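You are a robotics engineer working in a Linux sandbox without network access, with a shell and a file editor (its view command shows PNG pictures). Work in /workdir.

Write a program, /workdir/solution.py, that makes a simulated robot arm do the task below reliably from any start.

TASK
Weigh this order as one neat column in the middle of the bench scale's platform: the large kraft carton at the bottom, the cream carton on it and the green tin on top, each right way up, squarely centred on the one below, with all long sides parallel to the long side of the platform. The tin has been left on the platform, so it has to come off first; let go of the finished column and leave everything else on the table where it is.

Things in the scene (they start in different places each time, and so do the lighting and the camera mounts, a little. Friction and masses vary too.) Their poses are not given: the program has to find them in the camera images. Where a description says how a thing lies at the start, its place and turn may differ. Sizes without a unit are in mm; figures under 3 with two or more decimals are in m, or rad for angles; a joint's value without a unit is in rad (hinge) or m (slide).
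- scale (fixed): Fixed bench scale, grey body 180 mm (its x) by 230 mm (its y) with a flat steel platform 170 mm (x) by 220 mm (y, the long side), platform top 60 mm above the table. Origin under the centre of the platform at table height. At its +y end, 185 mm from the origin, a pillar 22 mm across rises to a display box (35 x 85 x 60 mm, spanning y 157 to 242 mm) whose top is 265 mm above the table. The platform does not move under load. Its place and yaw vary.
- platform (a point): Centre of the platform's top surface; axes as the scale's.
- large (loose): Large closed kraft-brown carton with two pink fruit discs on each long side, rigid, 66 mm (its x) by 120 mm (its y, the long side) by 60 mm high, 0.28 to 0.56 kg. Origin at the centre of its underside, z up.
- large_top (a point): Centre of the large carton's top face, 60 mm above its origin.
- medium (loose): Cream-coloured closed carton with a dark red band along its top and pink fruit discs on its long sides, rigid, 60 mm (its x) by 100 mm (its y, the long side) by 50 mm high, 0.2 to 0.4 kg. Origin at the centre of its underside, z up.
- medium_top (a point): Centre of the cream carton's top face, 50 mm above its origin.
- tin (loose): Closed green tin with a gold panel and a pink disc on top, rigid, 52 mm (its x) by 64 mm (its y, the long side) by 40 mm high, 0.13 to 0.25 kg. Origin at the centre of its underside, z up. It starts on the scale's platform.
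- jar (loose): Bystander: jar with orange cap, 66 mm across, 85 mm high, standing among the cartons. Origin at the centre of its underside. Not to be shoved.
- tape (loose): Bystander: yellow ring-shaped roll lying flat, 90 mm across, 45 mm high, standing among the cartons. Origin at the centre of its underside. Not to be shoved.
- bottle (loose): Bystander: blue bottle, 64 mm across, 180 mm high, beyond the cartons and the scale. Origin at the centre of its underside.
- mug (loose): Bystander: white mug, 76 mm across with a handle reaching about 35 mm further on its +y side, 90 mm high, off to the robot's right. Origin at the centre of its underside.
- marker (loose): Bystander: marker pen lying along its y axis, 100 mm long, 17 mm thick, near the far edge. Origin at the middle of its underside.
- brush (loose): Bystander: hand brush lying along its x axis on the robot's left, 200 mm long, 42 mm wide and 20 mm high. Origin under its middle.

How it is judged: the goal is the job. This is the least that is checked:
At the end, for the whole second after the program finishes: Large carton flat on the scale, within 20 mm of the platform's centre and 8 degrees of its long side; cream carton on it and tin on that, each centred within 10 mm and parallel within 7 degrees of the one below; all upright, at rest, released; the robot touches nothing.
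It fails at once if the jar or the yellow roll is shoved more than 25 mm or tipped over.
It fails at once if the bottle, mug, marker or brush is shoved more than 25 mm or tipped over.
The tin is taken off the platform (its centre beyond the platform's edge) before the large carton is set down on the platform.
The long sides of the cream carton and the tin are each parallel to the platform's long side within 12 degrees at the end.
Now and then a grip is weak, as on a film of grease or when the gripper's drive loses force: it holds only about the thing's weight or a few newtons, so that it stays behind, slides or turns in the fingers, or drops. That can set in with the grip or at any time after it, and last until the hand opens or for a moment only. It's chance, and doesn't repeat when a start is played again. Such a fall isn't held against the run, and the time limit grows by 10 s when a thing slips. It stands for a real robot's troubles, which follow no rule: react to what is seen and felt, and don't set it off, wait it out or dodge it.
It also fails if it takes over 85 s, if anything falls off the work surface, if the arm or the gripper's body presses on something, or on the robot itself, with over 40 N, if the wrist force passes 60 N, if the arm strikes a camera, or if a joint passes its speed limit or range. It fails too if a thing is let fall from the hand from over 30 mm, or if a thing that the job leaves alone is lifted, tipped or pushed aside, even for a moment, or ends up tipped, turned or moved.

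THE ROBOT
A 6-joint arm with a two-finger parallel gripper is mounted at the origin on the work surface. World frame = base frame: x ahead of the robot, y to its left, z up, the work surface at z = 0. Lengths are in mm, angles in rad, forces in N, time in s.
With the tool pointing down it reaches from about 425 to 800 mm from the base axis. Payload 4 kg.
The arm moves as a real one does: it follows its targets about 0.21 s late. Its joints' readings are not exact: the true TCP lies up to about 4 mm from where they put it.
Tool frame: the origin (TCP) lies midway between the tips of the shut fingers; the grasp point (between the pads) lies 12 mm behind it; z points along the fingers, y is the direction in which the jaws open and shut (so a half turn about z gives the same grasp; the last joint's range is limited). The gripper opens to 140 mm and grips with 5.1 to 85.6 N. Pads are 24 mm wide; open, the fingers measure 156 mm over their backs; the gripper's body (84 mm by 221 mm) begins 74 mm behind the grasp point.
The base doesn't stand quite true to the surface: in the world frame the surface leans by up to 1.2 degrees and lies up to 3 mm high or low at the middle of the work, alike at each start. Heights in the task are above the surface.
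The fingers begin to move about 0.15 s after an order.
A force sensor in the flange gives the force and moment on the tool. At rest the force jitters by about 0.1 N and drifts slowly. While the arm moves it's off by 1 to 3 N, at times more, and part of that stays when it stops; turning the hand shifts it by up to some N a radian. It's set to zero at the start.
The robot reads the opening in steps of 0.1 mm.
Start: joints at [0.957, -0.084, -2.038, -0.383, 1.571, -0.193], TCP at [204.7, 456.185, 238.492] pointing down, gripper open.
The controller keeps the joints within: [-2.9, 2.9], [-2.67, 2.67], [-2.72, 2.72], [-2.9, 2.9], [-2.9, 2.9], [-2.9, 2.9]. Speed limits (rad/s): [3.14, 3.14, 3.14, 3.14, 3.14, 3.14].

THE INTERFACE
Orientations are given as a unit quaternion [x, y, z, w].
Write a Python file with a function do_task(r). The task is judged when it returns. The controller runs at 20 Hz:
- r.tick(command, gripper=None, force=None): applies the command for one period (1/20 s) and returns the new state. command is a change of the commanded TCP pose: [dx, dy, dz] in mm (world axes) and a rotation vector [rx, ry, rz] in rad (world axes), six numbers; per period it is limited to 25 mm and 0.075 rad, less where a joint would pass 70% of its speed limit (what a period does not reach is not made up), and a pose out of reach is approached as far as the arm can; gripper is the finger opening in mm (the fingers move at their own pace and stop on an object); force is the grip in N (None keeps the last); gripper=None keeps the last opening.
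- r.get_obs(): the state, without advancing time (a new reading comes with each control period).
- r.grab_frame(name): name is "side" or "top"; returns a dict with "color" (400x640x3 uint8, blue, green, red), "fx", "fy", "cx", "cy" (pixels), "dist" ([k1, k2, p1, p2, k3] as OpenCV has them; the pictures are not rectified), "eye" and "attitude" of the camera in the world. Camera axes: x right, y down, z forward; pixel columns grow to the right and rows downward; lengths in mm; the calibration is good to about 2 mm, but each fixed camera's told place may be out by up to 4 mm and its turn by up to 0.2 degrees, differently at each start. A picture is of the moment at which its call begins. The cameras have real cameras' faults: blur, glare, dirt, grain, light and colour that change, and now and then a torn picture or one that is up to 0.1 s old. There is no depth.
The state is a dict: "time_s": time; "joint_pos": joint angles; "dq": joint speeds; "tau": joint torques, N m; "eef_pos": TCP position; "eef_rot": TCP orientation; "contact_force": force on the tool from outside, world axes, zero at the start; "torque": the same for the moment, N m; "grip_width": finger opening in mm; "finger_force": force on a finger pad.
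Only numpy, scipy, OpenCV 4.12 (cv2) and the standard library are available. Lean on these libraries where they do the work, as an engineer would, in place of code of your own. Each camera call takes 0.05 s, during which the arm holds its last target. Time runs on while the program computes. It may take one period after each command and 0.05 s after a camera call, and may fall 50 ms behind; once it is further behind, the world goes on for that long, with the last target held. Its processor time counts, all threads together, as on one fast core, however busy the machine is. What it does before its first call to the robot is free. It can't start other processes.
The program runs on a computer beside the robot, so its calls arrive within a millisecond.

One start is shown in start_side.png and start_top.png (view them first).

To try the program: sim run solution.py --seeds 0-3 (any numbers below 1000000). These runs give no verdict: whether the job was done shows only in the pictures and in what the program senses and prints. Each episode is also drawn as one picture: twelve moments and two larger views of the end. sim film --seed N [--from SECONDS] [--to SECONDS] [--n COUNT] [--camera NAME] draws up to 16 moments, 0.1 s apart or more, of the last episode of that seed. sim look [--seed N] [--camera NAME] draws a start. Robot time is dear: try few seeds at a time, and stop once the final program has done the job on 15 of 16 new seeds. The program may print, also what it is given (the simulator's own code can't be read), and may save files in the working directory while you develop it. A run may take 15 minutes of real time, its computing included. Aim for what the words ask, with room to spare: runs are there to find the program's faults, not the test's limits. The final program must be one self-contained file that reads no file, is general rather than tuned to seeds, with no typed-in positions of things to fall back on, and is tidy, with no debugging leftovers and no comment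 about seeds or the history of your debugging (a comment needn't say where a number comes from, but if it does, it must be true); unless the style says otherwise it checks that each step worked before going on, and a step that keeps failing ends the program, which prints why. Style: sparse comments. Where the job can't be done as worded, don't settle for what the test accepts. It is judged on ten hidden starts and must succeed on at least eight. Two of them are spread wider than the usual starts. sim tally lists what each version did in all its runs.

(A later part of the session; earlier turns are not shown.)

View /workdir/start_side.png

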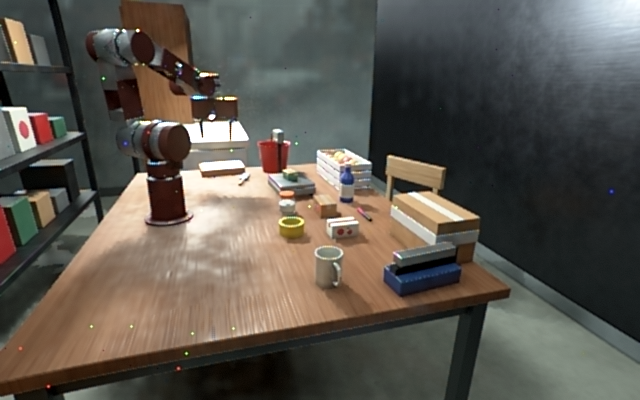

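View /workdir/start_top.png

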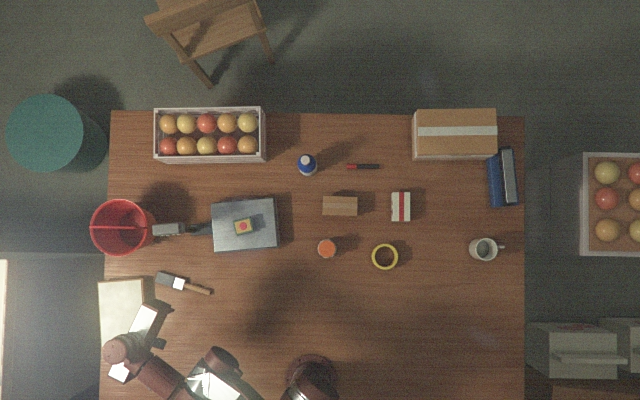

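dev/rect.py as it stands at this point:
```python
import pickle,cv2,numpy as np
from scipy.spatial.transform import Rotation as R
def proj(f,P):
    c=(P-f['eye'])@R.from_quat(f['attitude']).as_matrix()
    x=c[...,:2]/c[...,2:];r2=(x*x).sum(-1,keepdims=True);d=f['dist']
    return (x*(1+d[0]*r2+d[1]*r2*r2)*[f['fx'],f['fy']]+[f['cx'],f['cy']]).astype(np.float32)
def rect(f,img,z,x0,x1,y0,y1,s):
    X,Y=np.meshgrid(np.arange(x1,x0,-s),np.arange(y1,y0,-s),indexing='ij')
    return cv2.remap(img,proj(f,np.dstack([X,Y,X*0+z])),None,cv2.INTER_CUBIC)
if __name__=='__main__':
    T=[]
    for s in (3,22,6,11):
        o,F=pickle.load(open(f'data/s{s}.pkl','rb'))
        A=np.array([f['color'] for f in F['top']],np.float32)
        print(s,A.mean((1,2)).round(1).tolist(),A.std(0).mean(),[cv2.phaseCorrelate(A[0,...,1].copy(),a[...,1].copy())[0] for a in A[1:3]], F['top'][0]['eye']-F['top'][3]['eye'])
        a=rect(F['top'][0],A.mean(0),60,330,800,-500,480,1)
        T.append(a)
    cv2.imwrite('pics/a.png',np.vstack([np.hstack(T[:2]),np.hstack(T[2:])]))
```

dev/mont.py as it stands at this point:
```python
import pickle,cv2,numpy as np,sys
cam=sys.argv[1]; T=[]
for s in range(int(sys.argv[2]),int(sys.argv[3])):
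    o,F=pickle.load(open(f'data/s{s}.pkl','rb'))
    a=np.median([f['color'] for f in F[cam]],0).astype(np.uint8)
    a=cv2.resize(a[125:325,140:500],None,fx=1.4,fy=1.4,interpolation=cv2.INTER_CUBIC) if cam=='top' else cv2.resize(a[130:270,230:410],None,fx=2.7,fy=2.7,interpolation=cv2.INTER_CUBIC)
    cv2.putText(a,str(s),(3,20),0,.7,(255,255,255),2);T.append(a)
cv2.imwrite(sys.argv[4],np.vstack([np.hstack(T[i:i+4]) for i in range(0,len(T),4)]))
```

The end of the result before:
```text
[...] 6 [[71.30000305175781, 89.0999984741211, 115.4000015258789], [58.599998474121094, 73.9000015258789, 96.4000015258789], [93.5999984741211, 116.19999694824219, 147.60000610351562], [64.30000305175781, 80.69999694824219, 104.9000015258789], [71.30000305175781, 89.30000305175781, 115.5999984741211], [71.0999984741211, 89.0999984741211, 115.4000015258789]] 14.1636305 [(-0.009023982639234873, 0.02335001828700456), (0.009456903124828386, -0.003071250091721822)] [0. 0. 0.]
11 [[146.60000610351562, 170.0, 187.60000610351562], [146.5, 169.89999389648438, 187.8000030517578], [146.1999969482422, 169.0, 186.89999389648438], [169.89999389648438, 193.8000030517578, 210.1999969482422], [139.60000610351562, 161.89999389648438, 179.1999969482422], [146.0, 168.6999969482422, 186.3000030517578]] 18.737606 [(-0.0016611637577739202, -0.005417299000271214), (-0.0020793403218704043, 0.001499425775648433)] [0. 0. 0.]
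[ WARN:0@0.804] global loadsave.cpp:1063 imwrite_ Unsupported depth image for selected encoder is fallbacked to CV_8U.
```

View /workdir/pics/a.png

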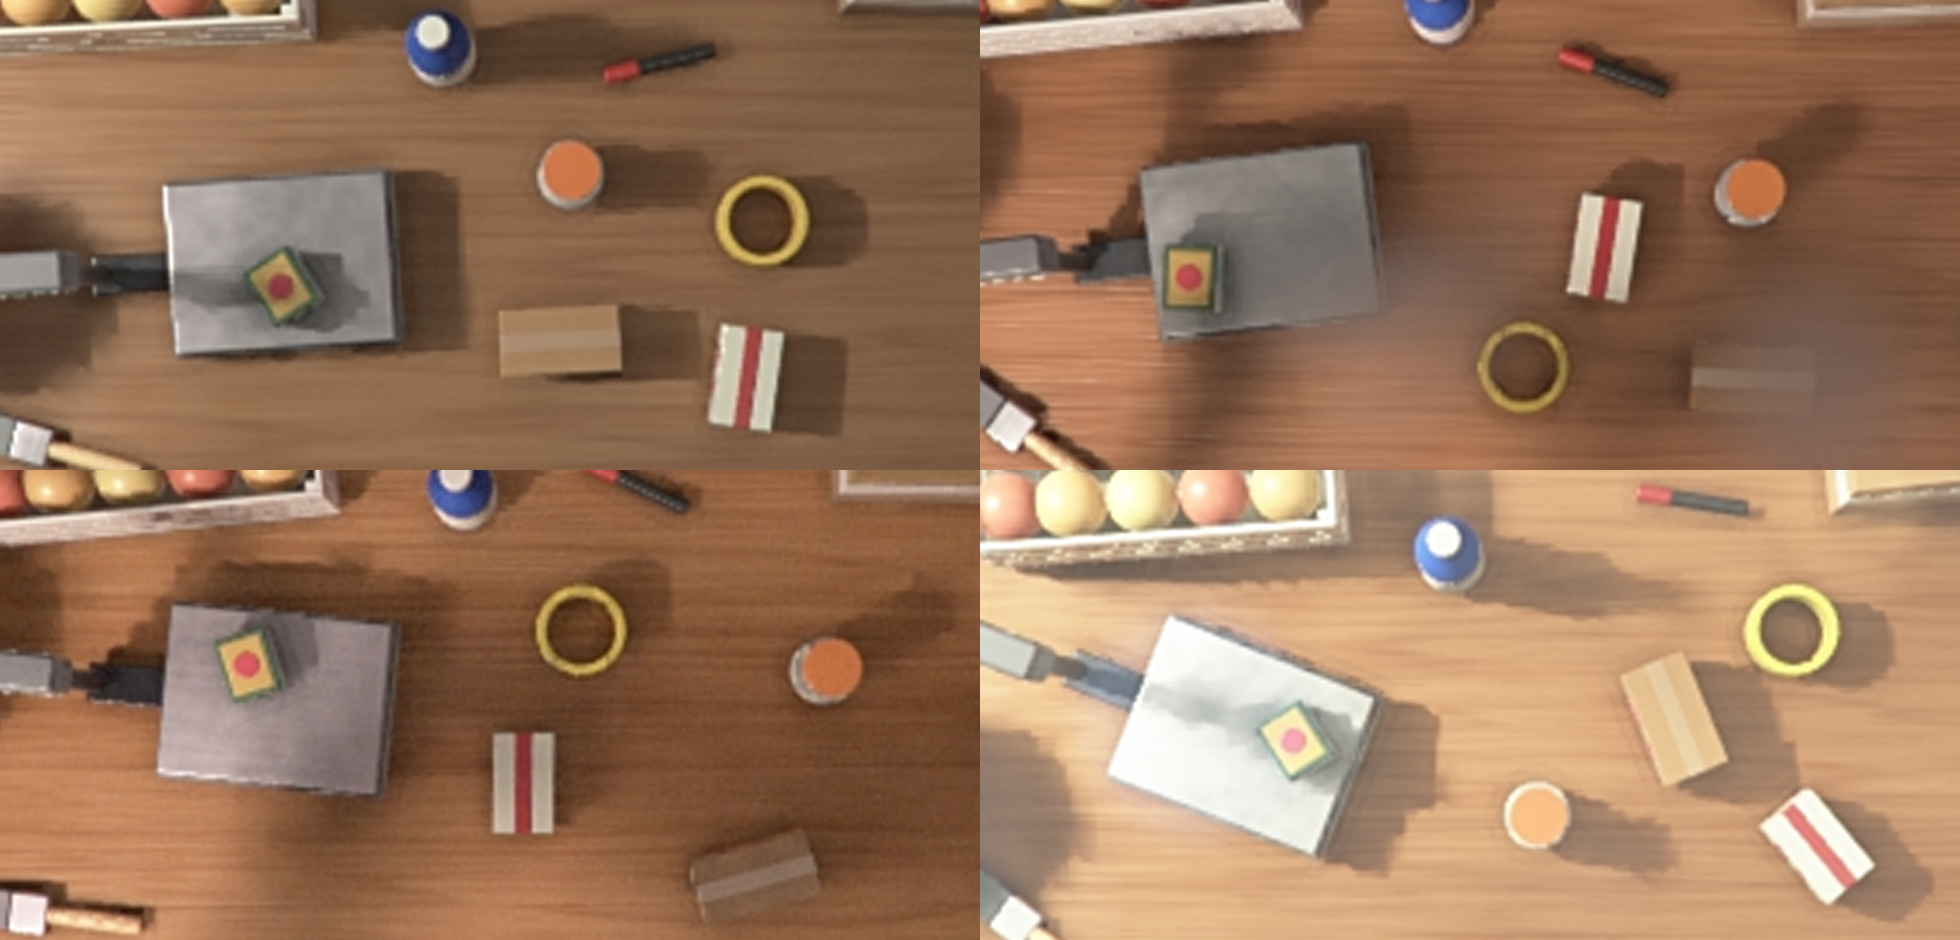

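```bash
cd /workdir; cat > dev/m.py <<'E'
import sys;sys.path.insert(0,'dev')
from rect import *
o,F=pickle.load(open('data/s3.pkl','rb'))
A=np.mean([f['color'] for f in F['top']],0).astype(np.uint8);B=np.mean([f['color'] for f in F['side']],0).astype(np.uint8)
a=rect(F['top'][0],A,130,650,1050,-700,600,1)
b=cv2.resize(B[130:280,290:490],None,fx=6.5,fy=6.5,interpolation=cv2.INTER_CUBIC)
cv2.imwrite('pics/a.png',np.vstack([a,b]))
E
python3 dev/m.py
```

View /workdir/pics/a.png

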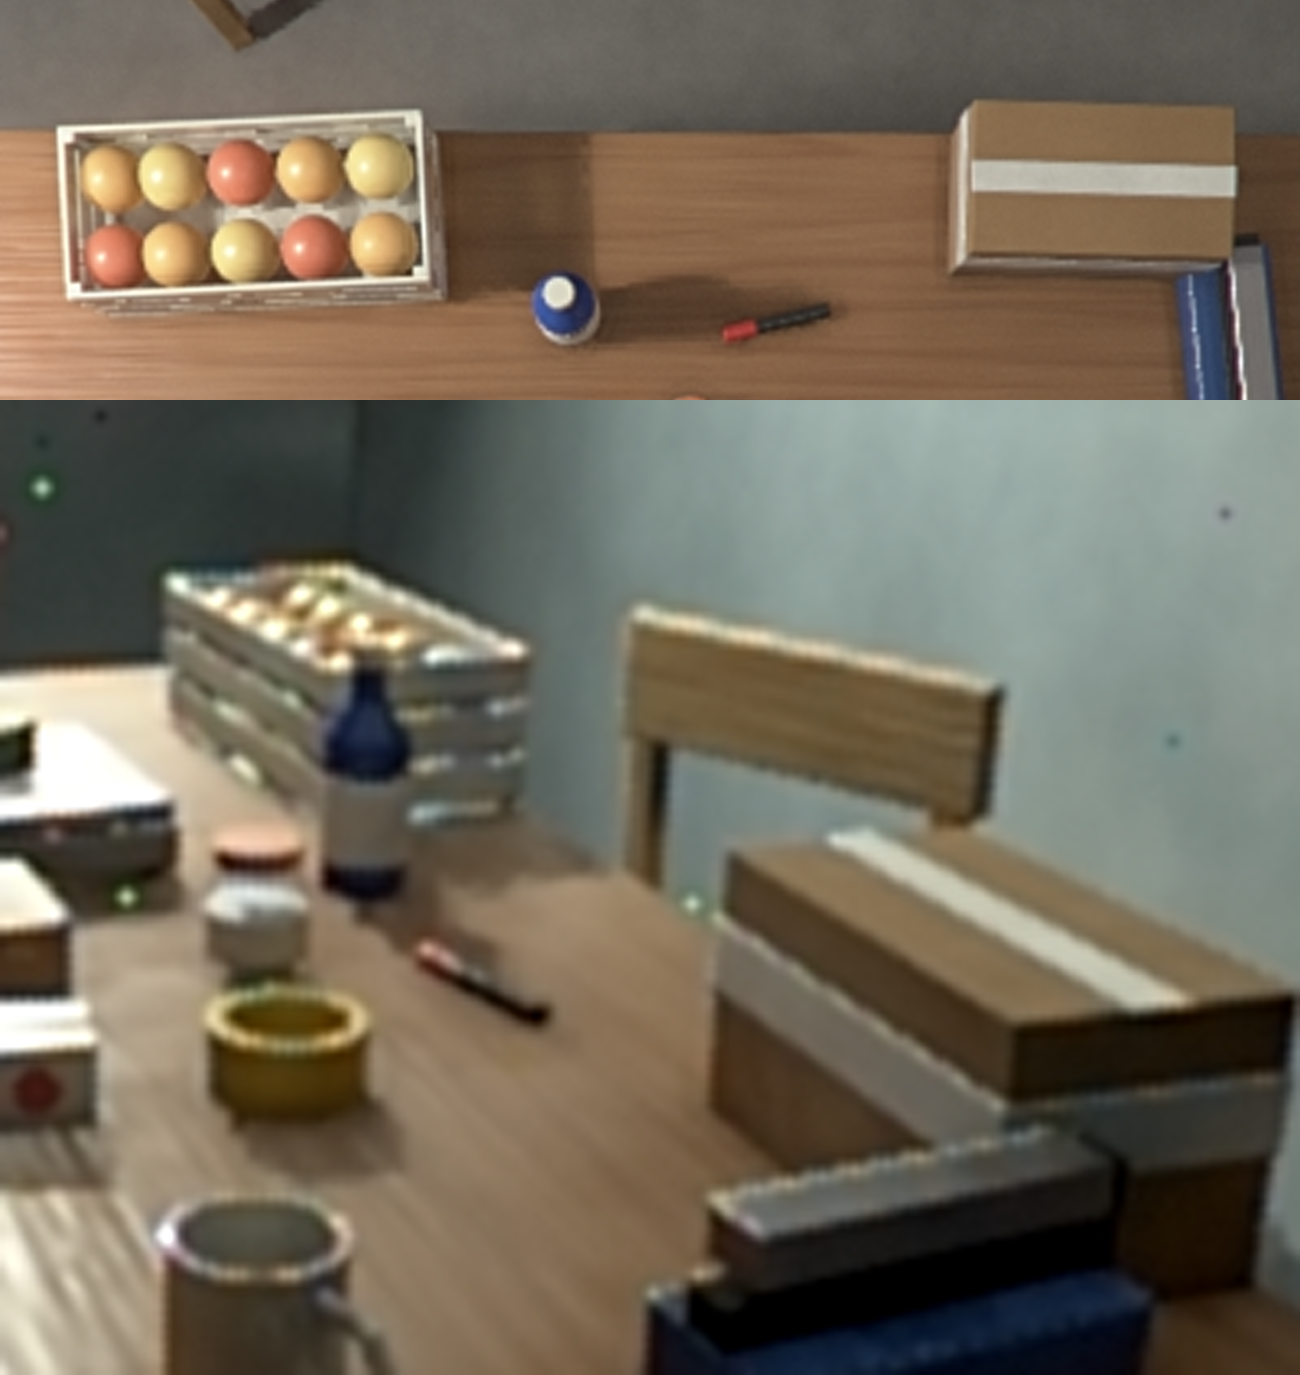

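```bash
cd /workdir; cat > dev/p1.py <<'E'
"""Stack the kraft carton, the cream carton and the tin on the bench scale."""
from dataclasses import dataclass, replace

import cv2
import numpy as np
from scipy.optimize import least_squares
from scipy.spatial.transform import Rotation
from scipy.special import ndtr

cv2.setNumThreads(1)

# Width, length, height.
SIZE = {
    "scale": (170, 220, 60), "large": (66, 120, 60), "cream": (60, 100, 50), "tin": (52, 64, 40),
    "jar": (66, 66, 85), "tape": (90, 90, 45), "bottle": (64, 64, 180), "marker": (17, 100, 17),
    "crate": (172, 360, 145), "parcel": (156, 260, 130), "display": (35, 85, 265),
}
ROUND = ("jar", "tape", "bottle")
COLUMN = ("large", "cream", "tin")


class Failure(Exception):
    pass


def turn(angle):
    c, s = np.cos(angle), np.sin(angle)
    return np.array([[c, -s], [s, c]])


def wrap(angle, period=np.pi):
    return (angle + period / 2) % period - period / 2


@dataclass
class Thing:
    name: str
    xy: np.ndarray
    yaw: float
    base: float = 0.0
    score: float = 0.0

    @property
    def half(self):
        return np.array(SIZE[self.name][:2]) / 2

    @property
    def top(self):
        return self.base + SIZE[self.name][2]

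    def local(self, points):
        return (points - self.xy) @ turn(self.yaw)

    def distance(self, points):
        """Signed distance from the footprint."""
        p = self.local(points)
        if self.name in ROUND:
            return np.linalg.norm(p, axis=-1) - self.half[0]
        d = np.abs(p) - self.half
        return np.linalg.norm(np.maximum(d, 0), axis=-1) + np.minimum(d.max(axis=-1), 0)


# ---------------------------------------------------------------- vision
# A pattern is a list of short edges (x, y, outward normal, step). The step is the direction of
# the change in log blue, green, red on going inward; None takes any change, FLAT wants none.

FLAT = "flat"


def sides(half_x, half_y, step, pitch=22):
    n = max(2, round(2 * half_y / pitch))
    ys = (np.arange(n) + 0.5) * 2 * half_y / n - half_y
    return [(s * half_x, y, np.pi * (s < 0), step) for s in (1, -1) for y in ys]


def ends(half_x, half_y, step, pitch=22):
    return [(-y, x, a + np.pi / 2, step) for x, y, a, step in sides(half_y, half_x, step, pitch)]


def frame(half_x, half_y, step, pitch=22):
    return sides(half_x, half_y, step, pitch) + ends(half_x, half_y, step, pitch)


def circle(radius, step, n=12):
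    return [(radius * np.cos(a), radius * np.sin(a), a, step) for a in np.arange(n) * 2 * np.pi / n]


GREYER, YELLOWER = (1, 0, -1), (-1, 1, 0.3)
PATTERNS = {
    "scale": frame(86, 111, GREYER, 40),
    "large": sides(33, 60, None, 30) + 2 * ends(33, 60, None, 30) + sides(9, 60, (1, 0.4, 0), 20)
    + sides(21, 50, FLAT, 30) + ends(30, 45, FLAT, 30),
    "cream": frame(30, 50, (1, 1, 0.5)) + sides(8, 50, (-0.6, -1, 0.4)),
    "tin": frame(22, 27, (-0.3, 0.3, 1)) + circle(13, (0.3, -1, 0.3), 8),
    "jar": circle(29, (-0.6, 0, 1)) + circle(29, None) + circle(17, FLAT, 6),
    "tape": circle(45, YELLOWER) + circle(34, np.negative(YELLOWER)),
    "bottle": circle(31, (1, 0, -1)),
    "marker": sides(8, 50, (-0.5, -1, -0.5)) + ends(8, 50, (-0.5, -1, -0.5)),
    "crate": frame(86, 180, (1, 0.7, 0.3), 45) + frame(76, 170, (-1, -0.7, -0.3), 60),
    "parcel": frame(78, 130, None, 45) + sides(16, 130, (1, 0.4, 0), 30),
}


class View:
    """A steady picture from the top camera, resampled on level planes."""
    CELL, PLANE, BINS = 3.0, 60.0, 18

    def __init__(self, frames, low, high):
        self.camera = frames[0]
        self.eye = np.asarray(self.camera["eye"], float)
        self.image = self._merge(frames)
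        self.low = np.array(low, float)
        axes = [np.arange(a, b, self.CELL) for a, b in zip(low, high)]
        self.grid = np.stack(np.meshgrid(*axes, indexing="ij"), axis=-1)
        self.logs = np.log(np.maximum(self.sample(self.grid, self.PLANE), 0) + 8)
        self.edges = self._edges()
        self.responses = {}

    @staticmethod
    def _merge(frames):
        """Mean at equal exposure, without the frames that differ most (torn or blurred)."""
        stack = np.array([f["color"] for f in frames], np.float32)
        coarse = stack[:, ::3, ::3]
        level = coarse.mean(axis=(1, 2), keepdims=True)
        gain = np.median(level, axis=0) / level
        coarse = coarse * gain
        misfit = np.square(coarse - np.median(coarse, axis=0)).mean(axis=(1, 2, 3))
        keep = misfit <= 1.6 * np.median(misfit)
        return (stack[keep] * gain[keep]).mean(axis=0)

    def sample(self, points, z):
        c = self.camera
        rays = np.dstack([points, np.full(points.shape[:2], z)]) - self.eye
        rays = rays @ Rotation.from_quat(c["attitude"]).as_matrix()
        x, y = rays[..., 0] / rays[..., 2], rays[..., 1] / rays[..., 2]
        k1, k2, p1, p2, k3 = c["dist"]
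        r2 = x * x + y * y
        radial = 1 + r2 * (k1 + r2 * (k2 + r2 * k3))
        u = c["fx"] * (x * radial + 2 * p1 * x * y + p2 * (r2 + 2 * x * x)) + c["cx"]
        v = c["fy"] * (y * radial + 2 * p2 * x * y + p1 * (r2 + 2 * y * y)) + c["cy"]
        return cv2.remap(self.image, np.float32(u), np.float32(v), cv2.INTER_CUBIC,
                         borderMode=cv2.BORDER_REPLICATE)

    def along_ray(self, xy, z_from, z_to):
        return self.eye[:2] + (xy - self.eye[:2]) * (self.eye[2] - z_to) / (self.eye[2] - z_from)

    def _edges(self):
        i, j = np.mgrid[-5:6, -5:6]
        edges = []
        for a in np.arange(self.BINS) * np.pi / self.BINS:
            across, along = i * np.cos(a) + j * np.sin(a), j * np.cos(a) - i * np.sin(a)
            kernel = -across * np.exp(-0.5 * (across / 0.9) ** 2 - 0.5 * (along / 2.2) ** 2)
            edges.append(cv2.filter2D(self.logs, -1, np.float32(kernel / kernel[kernel > 0].sum())))
        return edges

    def _response(self, normal, step):
        k = round(normal * self.BINS / np.pi) % (2 * self.BINS)
        signed = step is not None and step is not FLAT
        key = (k, tuple(step)) if signed else (k % self.BINS, step)
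        if key not in self.responses:
            edge = self.edges[k % self.BINS]
            if signed:
                weights = np.array([step]) / np.linalg.norm(step) * (1 if k < self.BINS else -1)
                size = cv2.transform(edge, weights)
            else:
                size = np.sqrt(cv2.transform(edge * edge, np.ones((1, 3))))
            soft = 0.04 if step is FLAT else SOFT.get(tuple(step) if signed else None, 0.1)
            self.responses[key] = size / (np.abs(size) + soft) * (-1 if step is FLAT else 1)
        return self.responses[key]

    def search(self, name, z, allowed=None):
        """The best match of a pattern that lies level at height z."""
        pattern = PATTERNS[name]
        zoom = (self.eye[2] - self.PLANE) / (self.eye[2] - z) / self.CELL
        places = self.along_ray(self.grid, self.PLANE, z)
        mask = np.ones(places.shape[:2], np.uint8) if allowed is None else np.uint8(allowed(places))
        left, upper, width, height = cv2.boundingRect(mask)
        rows, columns = mask.shape
        best = Thing(name, np.zeros(2), 0.0, score=-np.inf)
        for yaw in [0.0] if name in ROUND else np.radians(np.arange(0, 180, 3 if SIZE[name][1] > 200 else 5)):
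            total = np.zeros(mask.shape, np.float32)
            shifts = np.rint(np.array([e[:2] for e in pattern]) @ turn(yaw).T * zoom).astype(int)
            for (di, dj), (_, _, normal, step) in zip(shifts, pattern):
                i0, i1 = max(upper, -di), min(upper + height, rows - di)
                j0, j1 = max(left, -dj), min(left + width, columns - dj)
                if i0 < i1 and j0 < j1:
                    total[i0:i1, j0:j1] += self._response(normal + yaw, step)[i0 + di:i1 + di, j0 + dj:j1 + dj]
            _, score, _, (j, i) = cv2.minMaxLoc(total, mask)
            score /= sum(e[3] is not FLAT for e in pattern)
            if score > best.score:
                best = Thing(name, places[i, j], yaw, score=score)
        return best

    def refine(self, thing):
        """Sub-pixel pose from a blurred drawing of the box, its colours free in each quarter."""
        axes = [np.arange(-h - 12, h + 12.1, 2.5) for h in thing.half]
        local = np.stack(np.meshgrid(*axes, indexing="ij"), axis=-1)
        points = thing.xy + local @ turn(thing.yaw).T
        colours = self.sample(points, thing.top).astype(float)
        outside = np.abs(local) - thing.half
        axis = outside.argmax(axis=-1)
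        quarter = 2 * axis + (np.take_along_axis(local, axis[..., None], -1)[..., 0] > 0)
        used = outside.max(axis=-1) > (-14 if thing.name == "scale" else -np.inf)
        points, colours, quarter = points[used], colours[used], quarter[used]
        quarters = [quarter == q for q in range(4)]
        shrink = (self.eye[2] - thing.top) / (self.eye[2] - thing.base)
        foot = thing.local(self.eye[:2]) * (1 - shrink)
        low = np.minimum(-thing.half, foot - thing.half * shrink)
        high = np.maximum(thing.half, foot + thing.half * shrink)

        def residual(pose):
            p = (points - thing.xy - pose[:2]) @ turn(thing.yaw + pose[2] / 50)

            def patch(a, b):
                return (ndtr((p - a) / BLUR) - ndtr((p - b) / BLUR)).prod(axis=1)

            top = patch(-thing.half, thing.half)
            layers = [np.ones(len(p)), top, patch(low, high) - top]
            if thing.name in MARKS:
                layers.append(patch(np.negative(MARKS[thing.name]), MARKS[thing.name]))
            if thing.name == "tin":
                layers.append(ndtr((DISC - np.linalg.norm(p, axis=1)) / BLUR))
            layers = np.column_stack(layers)
            parts = []
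            for q in quarters:
                a, b = layers[q], colours[q]
                parts.append(b - a @ np.linalg.solve(a.T @ a + 0.5 * np.diag(np.arange(a.shape[1]) > 0), a.T @ b))
            return np.concatenate(parts).ravel()

        fit = least_squares(residual, np.zeros(3), bounds=(-9, 9), xtol=1e-2, ftol=1e-4, max_nfev=12)
        self.cost = np.sqrt(np.mean(fit.fun**2)) / colours.std(axis=0).mean()
        return replace(thing, xy=thing.xy + fit.x[:2], yaw=thing.yaw + fit.x[2] / 50)

SOFT = {None: 0.05, (1, 0.4, 0): 0.04}
BLUR, DISC = 2.4, 13
MARKS = {"large": (9, 60), "cream": (8, 50), "tin": (22, 27)}
E
cat > dev/t1.py <<'E'
import os;os.environ['OMP_NUM_THREADS']='1';os.environ['OPENBLAS_NUM_THREADS']='1'
import sys,pickle,time;sys.path.insert(0,'dev')
from p1 import *
from multiprocessing import Pool
def run(s):
    o,F=pickle.load(open(f'data/s{s}.pkl','rb'))
    t=time.process_time()
    v=View(F['top'],(280,-700),(1030,650)); t1=time.process_time()-t
    out={};txt=f'{s:2d} '
    for n in PATTERNS:
        z={'tin':100,'bottle':120,'marker':10}.get(n,SIZE[n][2])
        al=None if n in('crate','parcel') else (lambda p:(np.linalg.norm(p,axis=-1)<900)&(abs(p[...,1])<480))
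        a=v.search(n,z,al); a.base=60*(n=='tin')
        b=v.search(n,z,lambda p:(np.linalg.norm(p-a.xy,axis=-1)>a.half.max()*1.2)&(al(p) if al else True))
        if n in COLUMN+('scale',): a=v.refine(a)
        out[n]=a; txt+=f'{n} {a.score:.2f}/{b.score:.2f} '
    img=v.sample(cv2.resize(v.grid,None,fx=1.1,fy=1.1),60).clip(0,255).astype(np.uint8)
    for n,a in out.items():
        c=a.xy+(np.array([[1,1],[1,-1],[-1,-1],[-1,1]])*a.half)@turn(a.yaw).T
        c=(v.along_ray(c,a.top,60)-v.low)/3*1.1
        cv2.polylines(img,[np.int32(c[:,::-1]*16)],True,(0,255,0) if n in COLUMN else (255,255,0),1,cv2.LINE_AA,4)
    return txt+f'{t1:.2f} {time.process_time()-t:.2f}',img[::-1,::-1],out
with Pool(4) as p: R=p.map(run,range(32))
for r in R: print(r[0])
pickle.dump([r[2] for r in R],open('data/poses.pkl','wb'))
T=[r[1] for r in R]
for k in (0,1): cv2.imwrite(f'pics/{"ab"[k]}.png',np.vstack([np.hstack(T[i:i+4]) for i in range(16*k,16*k+16,4)]))
E
python3 dev/t1.py
```

View /workdir/pics/a.png

View /workdir/pics/b.png

```text
 0 scale 0.51/0.31 large 0.74/0.59 cream 0.91/0.60 tin 0.76/0.58 jar 0.70/0.51 tape 0.52/0.26 bottle 0.56/0.42 marker 0.83/0.81 crate 0.62/0.29 parcel 0.92/0.82 0.12 1.38
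 1 scale 0.58/0.34 large 0.76/0.55 cream 0.88/0.52 tin 0.79/0.60 jar 0.71/0.59 tape 0.52/0.36 bottle 0.81/0.45 marker 0.82/0.79 crate 0.71/0.43 parcel 0.91/0.84 0.11 1.36
 2 scale 0.65/0.37 large 0.76/0.58 cream 0.88/0.55 tin 0.78/0.52 jar 0.67/0.58 tape 0.37/0.33 bottle 0.83/0.44 marker 0.82/0.81 crate 0.67/0.39 parcel 0.89/0.73 0.13 1.42
 3 scale 0.62/0.31 large 0.77/0.56 cream 0.87/0.55 tin 0.79/0.56 jar 0.70/0.56 tape 0.47/0.33 bottle 0.81/0.39 marker 0.80/0.80 crate 0.79/0.38 parcel 0.91/0.72 0.07 1.34
 4 scale 0.67/0.40 large 0.78/0.58 cream 0.92/0.62 tin 0.77/0.59 jar 0.69/0.57 tape 0.38/0.31 bottle 0.79/0.39 marker 0.80/0.79 crate 0.75/0.36 parcel 0.91/0.67 0.13 1.42
 5 scale 0.49/0.30 large 0.77/0.58 cream 0.90/0.51 tin 0.78/0.59 jar 0.71/0.55 tape 0.61/0.37 bottle 0.79/0.37 marker 0.78/0.77 crate 0.71/0.39 parcel 0.89/0.77 0.07 1.35
 6 scale 0.64/0.36 large 0.77/0.59 cream 0.90/0.73 tin 0.79/0.56 jar 0.67/0.56 tape 0.35/0.33 bottle 0.81/0.52 marker 0.87/0.84 crate 0.78/0.38 parcel 0.93/0.82 0.14 1.76
 7 scale 0.60/0.34 large 0.79/0.57 cream 0.90/0.65 tin 0.79/0.57 jar 0.71/0.53 tape 0.41/0.34 bottle 0.81/0.43 marker 0.85/0.81 crate 0.72/0.47 parcel 0.91/0.71 0.08 1.41
 8 scale 0.66/0.36 large 0.74/0.57 cream 0.91/0.67 tin 0.79/0.59 jar 0.71/0.54 tape 0.43/0.33 bottle 0.80/0.38 marker 0.86/0.82 crate 0.84/0.41 parcel 0.93/0.75 0.07 1.43
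 9 scale 0.57/0.30 large 0.77/0.56 cream 0.88/0.50 tin 0.73/0.51 jar 0.66/0.51 tape 0.48/0.35 bottle 0.79/0.46 marker 0.78/0.76 crate 0.81/0.35 parcel 0.90/0.83 0.07 1.31
10 scale 0.66/0.35 large 0.76/0.58 cream 0.88/0.53 tin 0.79/0.52 jar 0.69/0.57 tape 0.41/0.33 bottle 0.82/0.44 marker 0.86/0.83 crate 0.77/0.34 parcel 0.91/0.82 0.07 1.36
11 scale 0.48/0.39 large 0.73/0.58 cream 0.84/0.51 tin 0.70/0.44 jar 0.62/0.51 tape 0.56/0.27 bottle 0.75/0.39 marker 0.76/0.75 crate 0.69/0.31 parcel 0.84/0.75 0.06 1.33
12 scale 0.62/0.41 large 0.77/0.58 cream 0.91/0.49 tin 0.78/0.60 jar 0.71/0.57 tape 0.40/0.36 bottle 0.82/0.46 marker 0.83/0.77 crate 0.73/0.36 parcel 0.90/0.79 0.07 1.29
13 scale 0.49/0.32 large 0.74/0.59 cream 0.89/0.49 tin 0.76/0.58 jar 0.73/0.60 tape 0.59/0.33 bottle 0.80/0.37 marker 0.82/0.80 crate 0.80/0.36 parcel 0.90/0.75 0.07 1.34
14 scale 0.50/0.33 large 0.75/0.56 cream 0.91/0.52 tin 0.77/0.59 jar 0.71/0.57 tape 0.56/0.36 bottle 0.79/0.38 marker 0.79/0.77 crate 0.82/0.34 parcel 0.89/0.71 0.09 1.52
15 scale 0.66/0.33 large 0.74/0.62 cream 0.90/0.54 tin 0.77/0.58 jar 0.70/0.58 tape 0.43/0.34 bottle 0.82/0.41 marker 0.80/0.80 crate 0.87/0.39 parcel 0.90/0.74 0.07 1.26
16 scale 0.63/0.37 large 0.73/0.57 cream 0.90/0.55 tin 0.79/0.56 jar 0.69/0.58 tape 0.36/0.34 bottle 0.82/0.44 marker 0.79/0.79 crate 0.75/0.32 parcel 0.89/0.74 0.07 1.33
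17 scale 0.56/0.38 large 0.75/0.57 cream 0.92/0.67 tin 0.79/0.57 jar 0.72/0.56 tape 0.49/0.32 bottle 0.82/0.40 marker 0.84/0.82 crate 0.80/0.44 parcel 0.92/0.80 0.08 1.41
18 scale 0.61/0.37 large 0.75/0.56 cream 0.87/0.51 tin 0.78/0.50 jar 0.65/0.54 tape 0.36/0.32 bottle 0.83/0.45 marker 0.84/0.77 crate 0.69/0.41 parcel 0.88/0.82 0.07 1.36
19 scale 0.63/0.36 large 0.75/0.56 cream 0.89/0.59 tin 0.74/0.56 jar 0.68/0.53 tape 0.43/0.33 bottle 0.82/0.45 marker 0.85/0.85 crate 0.63/0.33 parcel 0.90/0.66 0.07 1.38
20 scale 0.64/0.38 large 0.76/0.59 cream 0.89/0.68 tin 0.76/0.59 jar 0.71/0.52 tape 0.57/0.33 bottle 0.83/0.42 marker 0.83/0.81 crate 0.84/0.36 parcel 0.91/0.65 0.08 1.54
21 scale 0.66/0.33 large 0.77/0.58 cream 0.89/0.53 tin 0.77/0.58 jar 0.69/0.54 tape 0.46/0.33 bottle 0.81/0.45 marker 0.89/0.82 crate 0.73/0.35 parcel 0.90/0.79 0.08 1.34
22 scale 0.56/0.33 large 0.62/0.58 cream 0.91/0.61 tin 0.76/0.62 jar 0.71/0.57 tape 0.56/0.37 bottle 0.82/0.46 marker 0.89/0.87 crate 0.69/0.38 parcel 0.91/0.81 0.07 1.37
23 scale 0.68/0.34 large 0.77/0.55 cream 0.88/0.61 tin 0.74/0.53 jar 0.71/0.52 tape 0.34/0.32 bottle 0.81/0.42 marker 0.84/0.83 crate 0.74/0.36 parcel 0.91/0.78 0.07 1.28
24 scale 0.69/0.38 large 0.76/0.58 cream 0.91/0.57 tin 0.77/0.61 jar 0.69/0.56 tape 0.37/0.32 bottle 0.81/0.45 marker 0.83/0.81 crate 0.82/0.38 parcel 0.91/0.78 0.07 1.36
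25 scale 0.61/0.29 large 0.76/0.59 cream 0.88/0.48 tin 0.78/0.52 jar 0.70/0.59 tape 0.54/0.36 bottle 0.79/0.38 marker 0.79/0.77 crate 0.84/0.34 parcel 0.89/0.82 0.07 1.20
26 scale 0.60/0.33 large 0.74/0.58 cream 0.88/0.60 tin 0.79/0.56 jar 0.68/0.55 tape 0.51/0.35 bottle 0.82/0.41 marker 0.82/0.80 crate 0.71/0.31 parcel 0.90/0.66 0.08 1.25
27 scale 0.64/0.36 large 0.77/0.56 cream 0.91/0.67 tin 0.78/0.54 jar 0.70/0.54 tape 0.37/0.34 bottle 0.82/0.46 marker 0.84/0.81 crate 0.74/0.35 parcel 0.92/0.78 0.07 1.39
28 scale 0.63/0.33 large 0.78/0.58 cream 0.92/0.67 tin 0.78/0.60 jar 0.70/0.56 tape 0.51/0.33 bottle 0.81/0.38 marker 0.84/0.82 crate 0.65/0.37 parcel 0.92/0.83 0.07 1.32
29 scale 0.71/0.39 large 0.76/0.58 cream 0.88/0.52 tin 0.75/0.59 jar 0.68/0.54 tape 0.41/0.33 bottle 0.83/0.46 marker 0.86/0.82 crate 0.79/0.34 parcel 0.91/0.78 0.07 1.34
30 scale 0.66/0.42 large 0.76/0.57 cream 0.90/0.55 tin 0.78/0.59 jar 0.67/0.59 tape 0.48/0.37 bottle 0.83/0.47 marker 0.85/0.79 crate 0.90/0.40 parcel 0.90/0.83 0.07 1.34
31 scale 0.58/0.34 large 0.77/0.58 cream 0.90/0.61 tin 0.78/0.56 jar 0.70/0.55 tape 0.52/0.35 bottle 0.81/0.37 marker 0.82/0.82 crate 0.71/0.35 parcel 0.90/0.68 0.10 1.63
```

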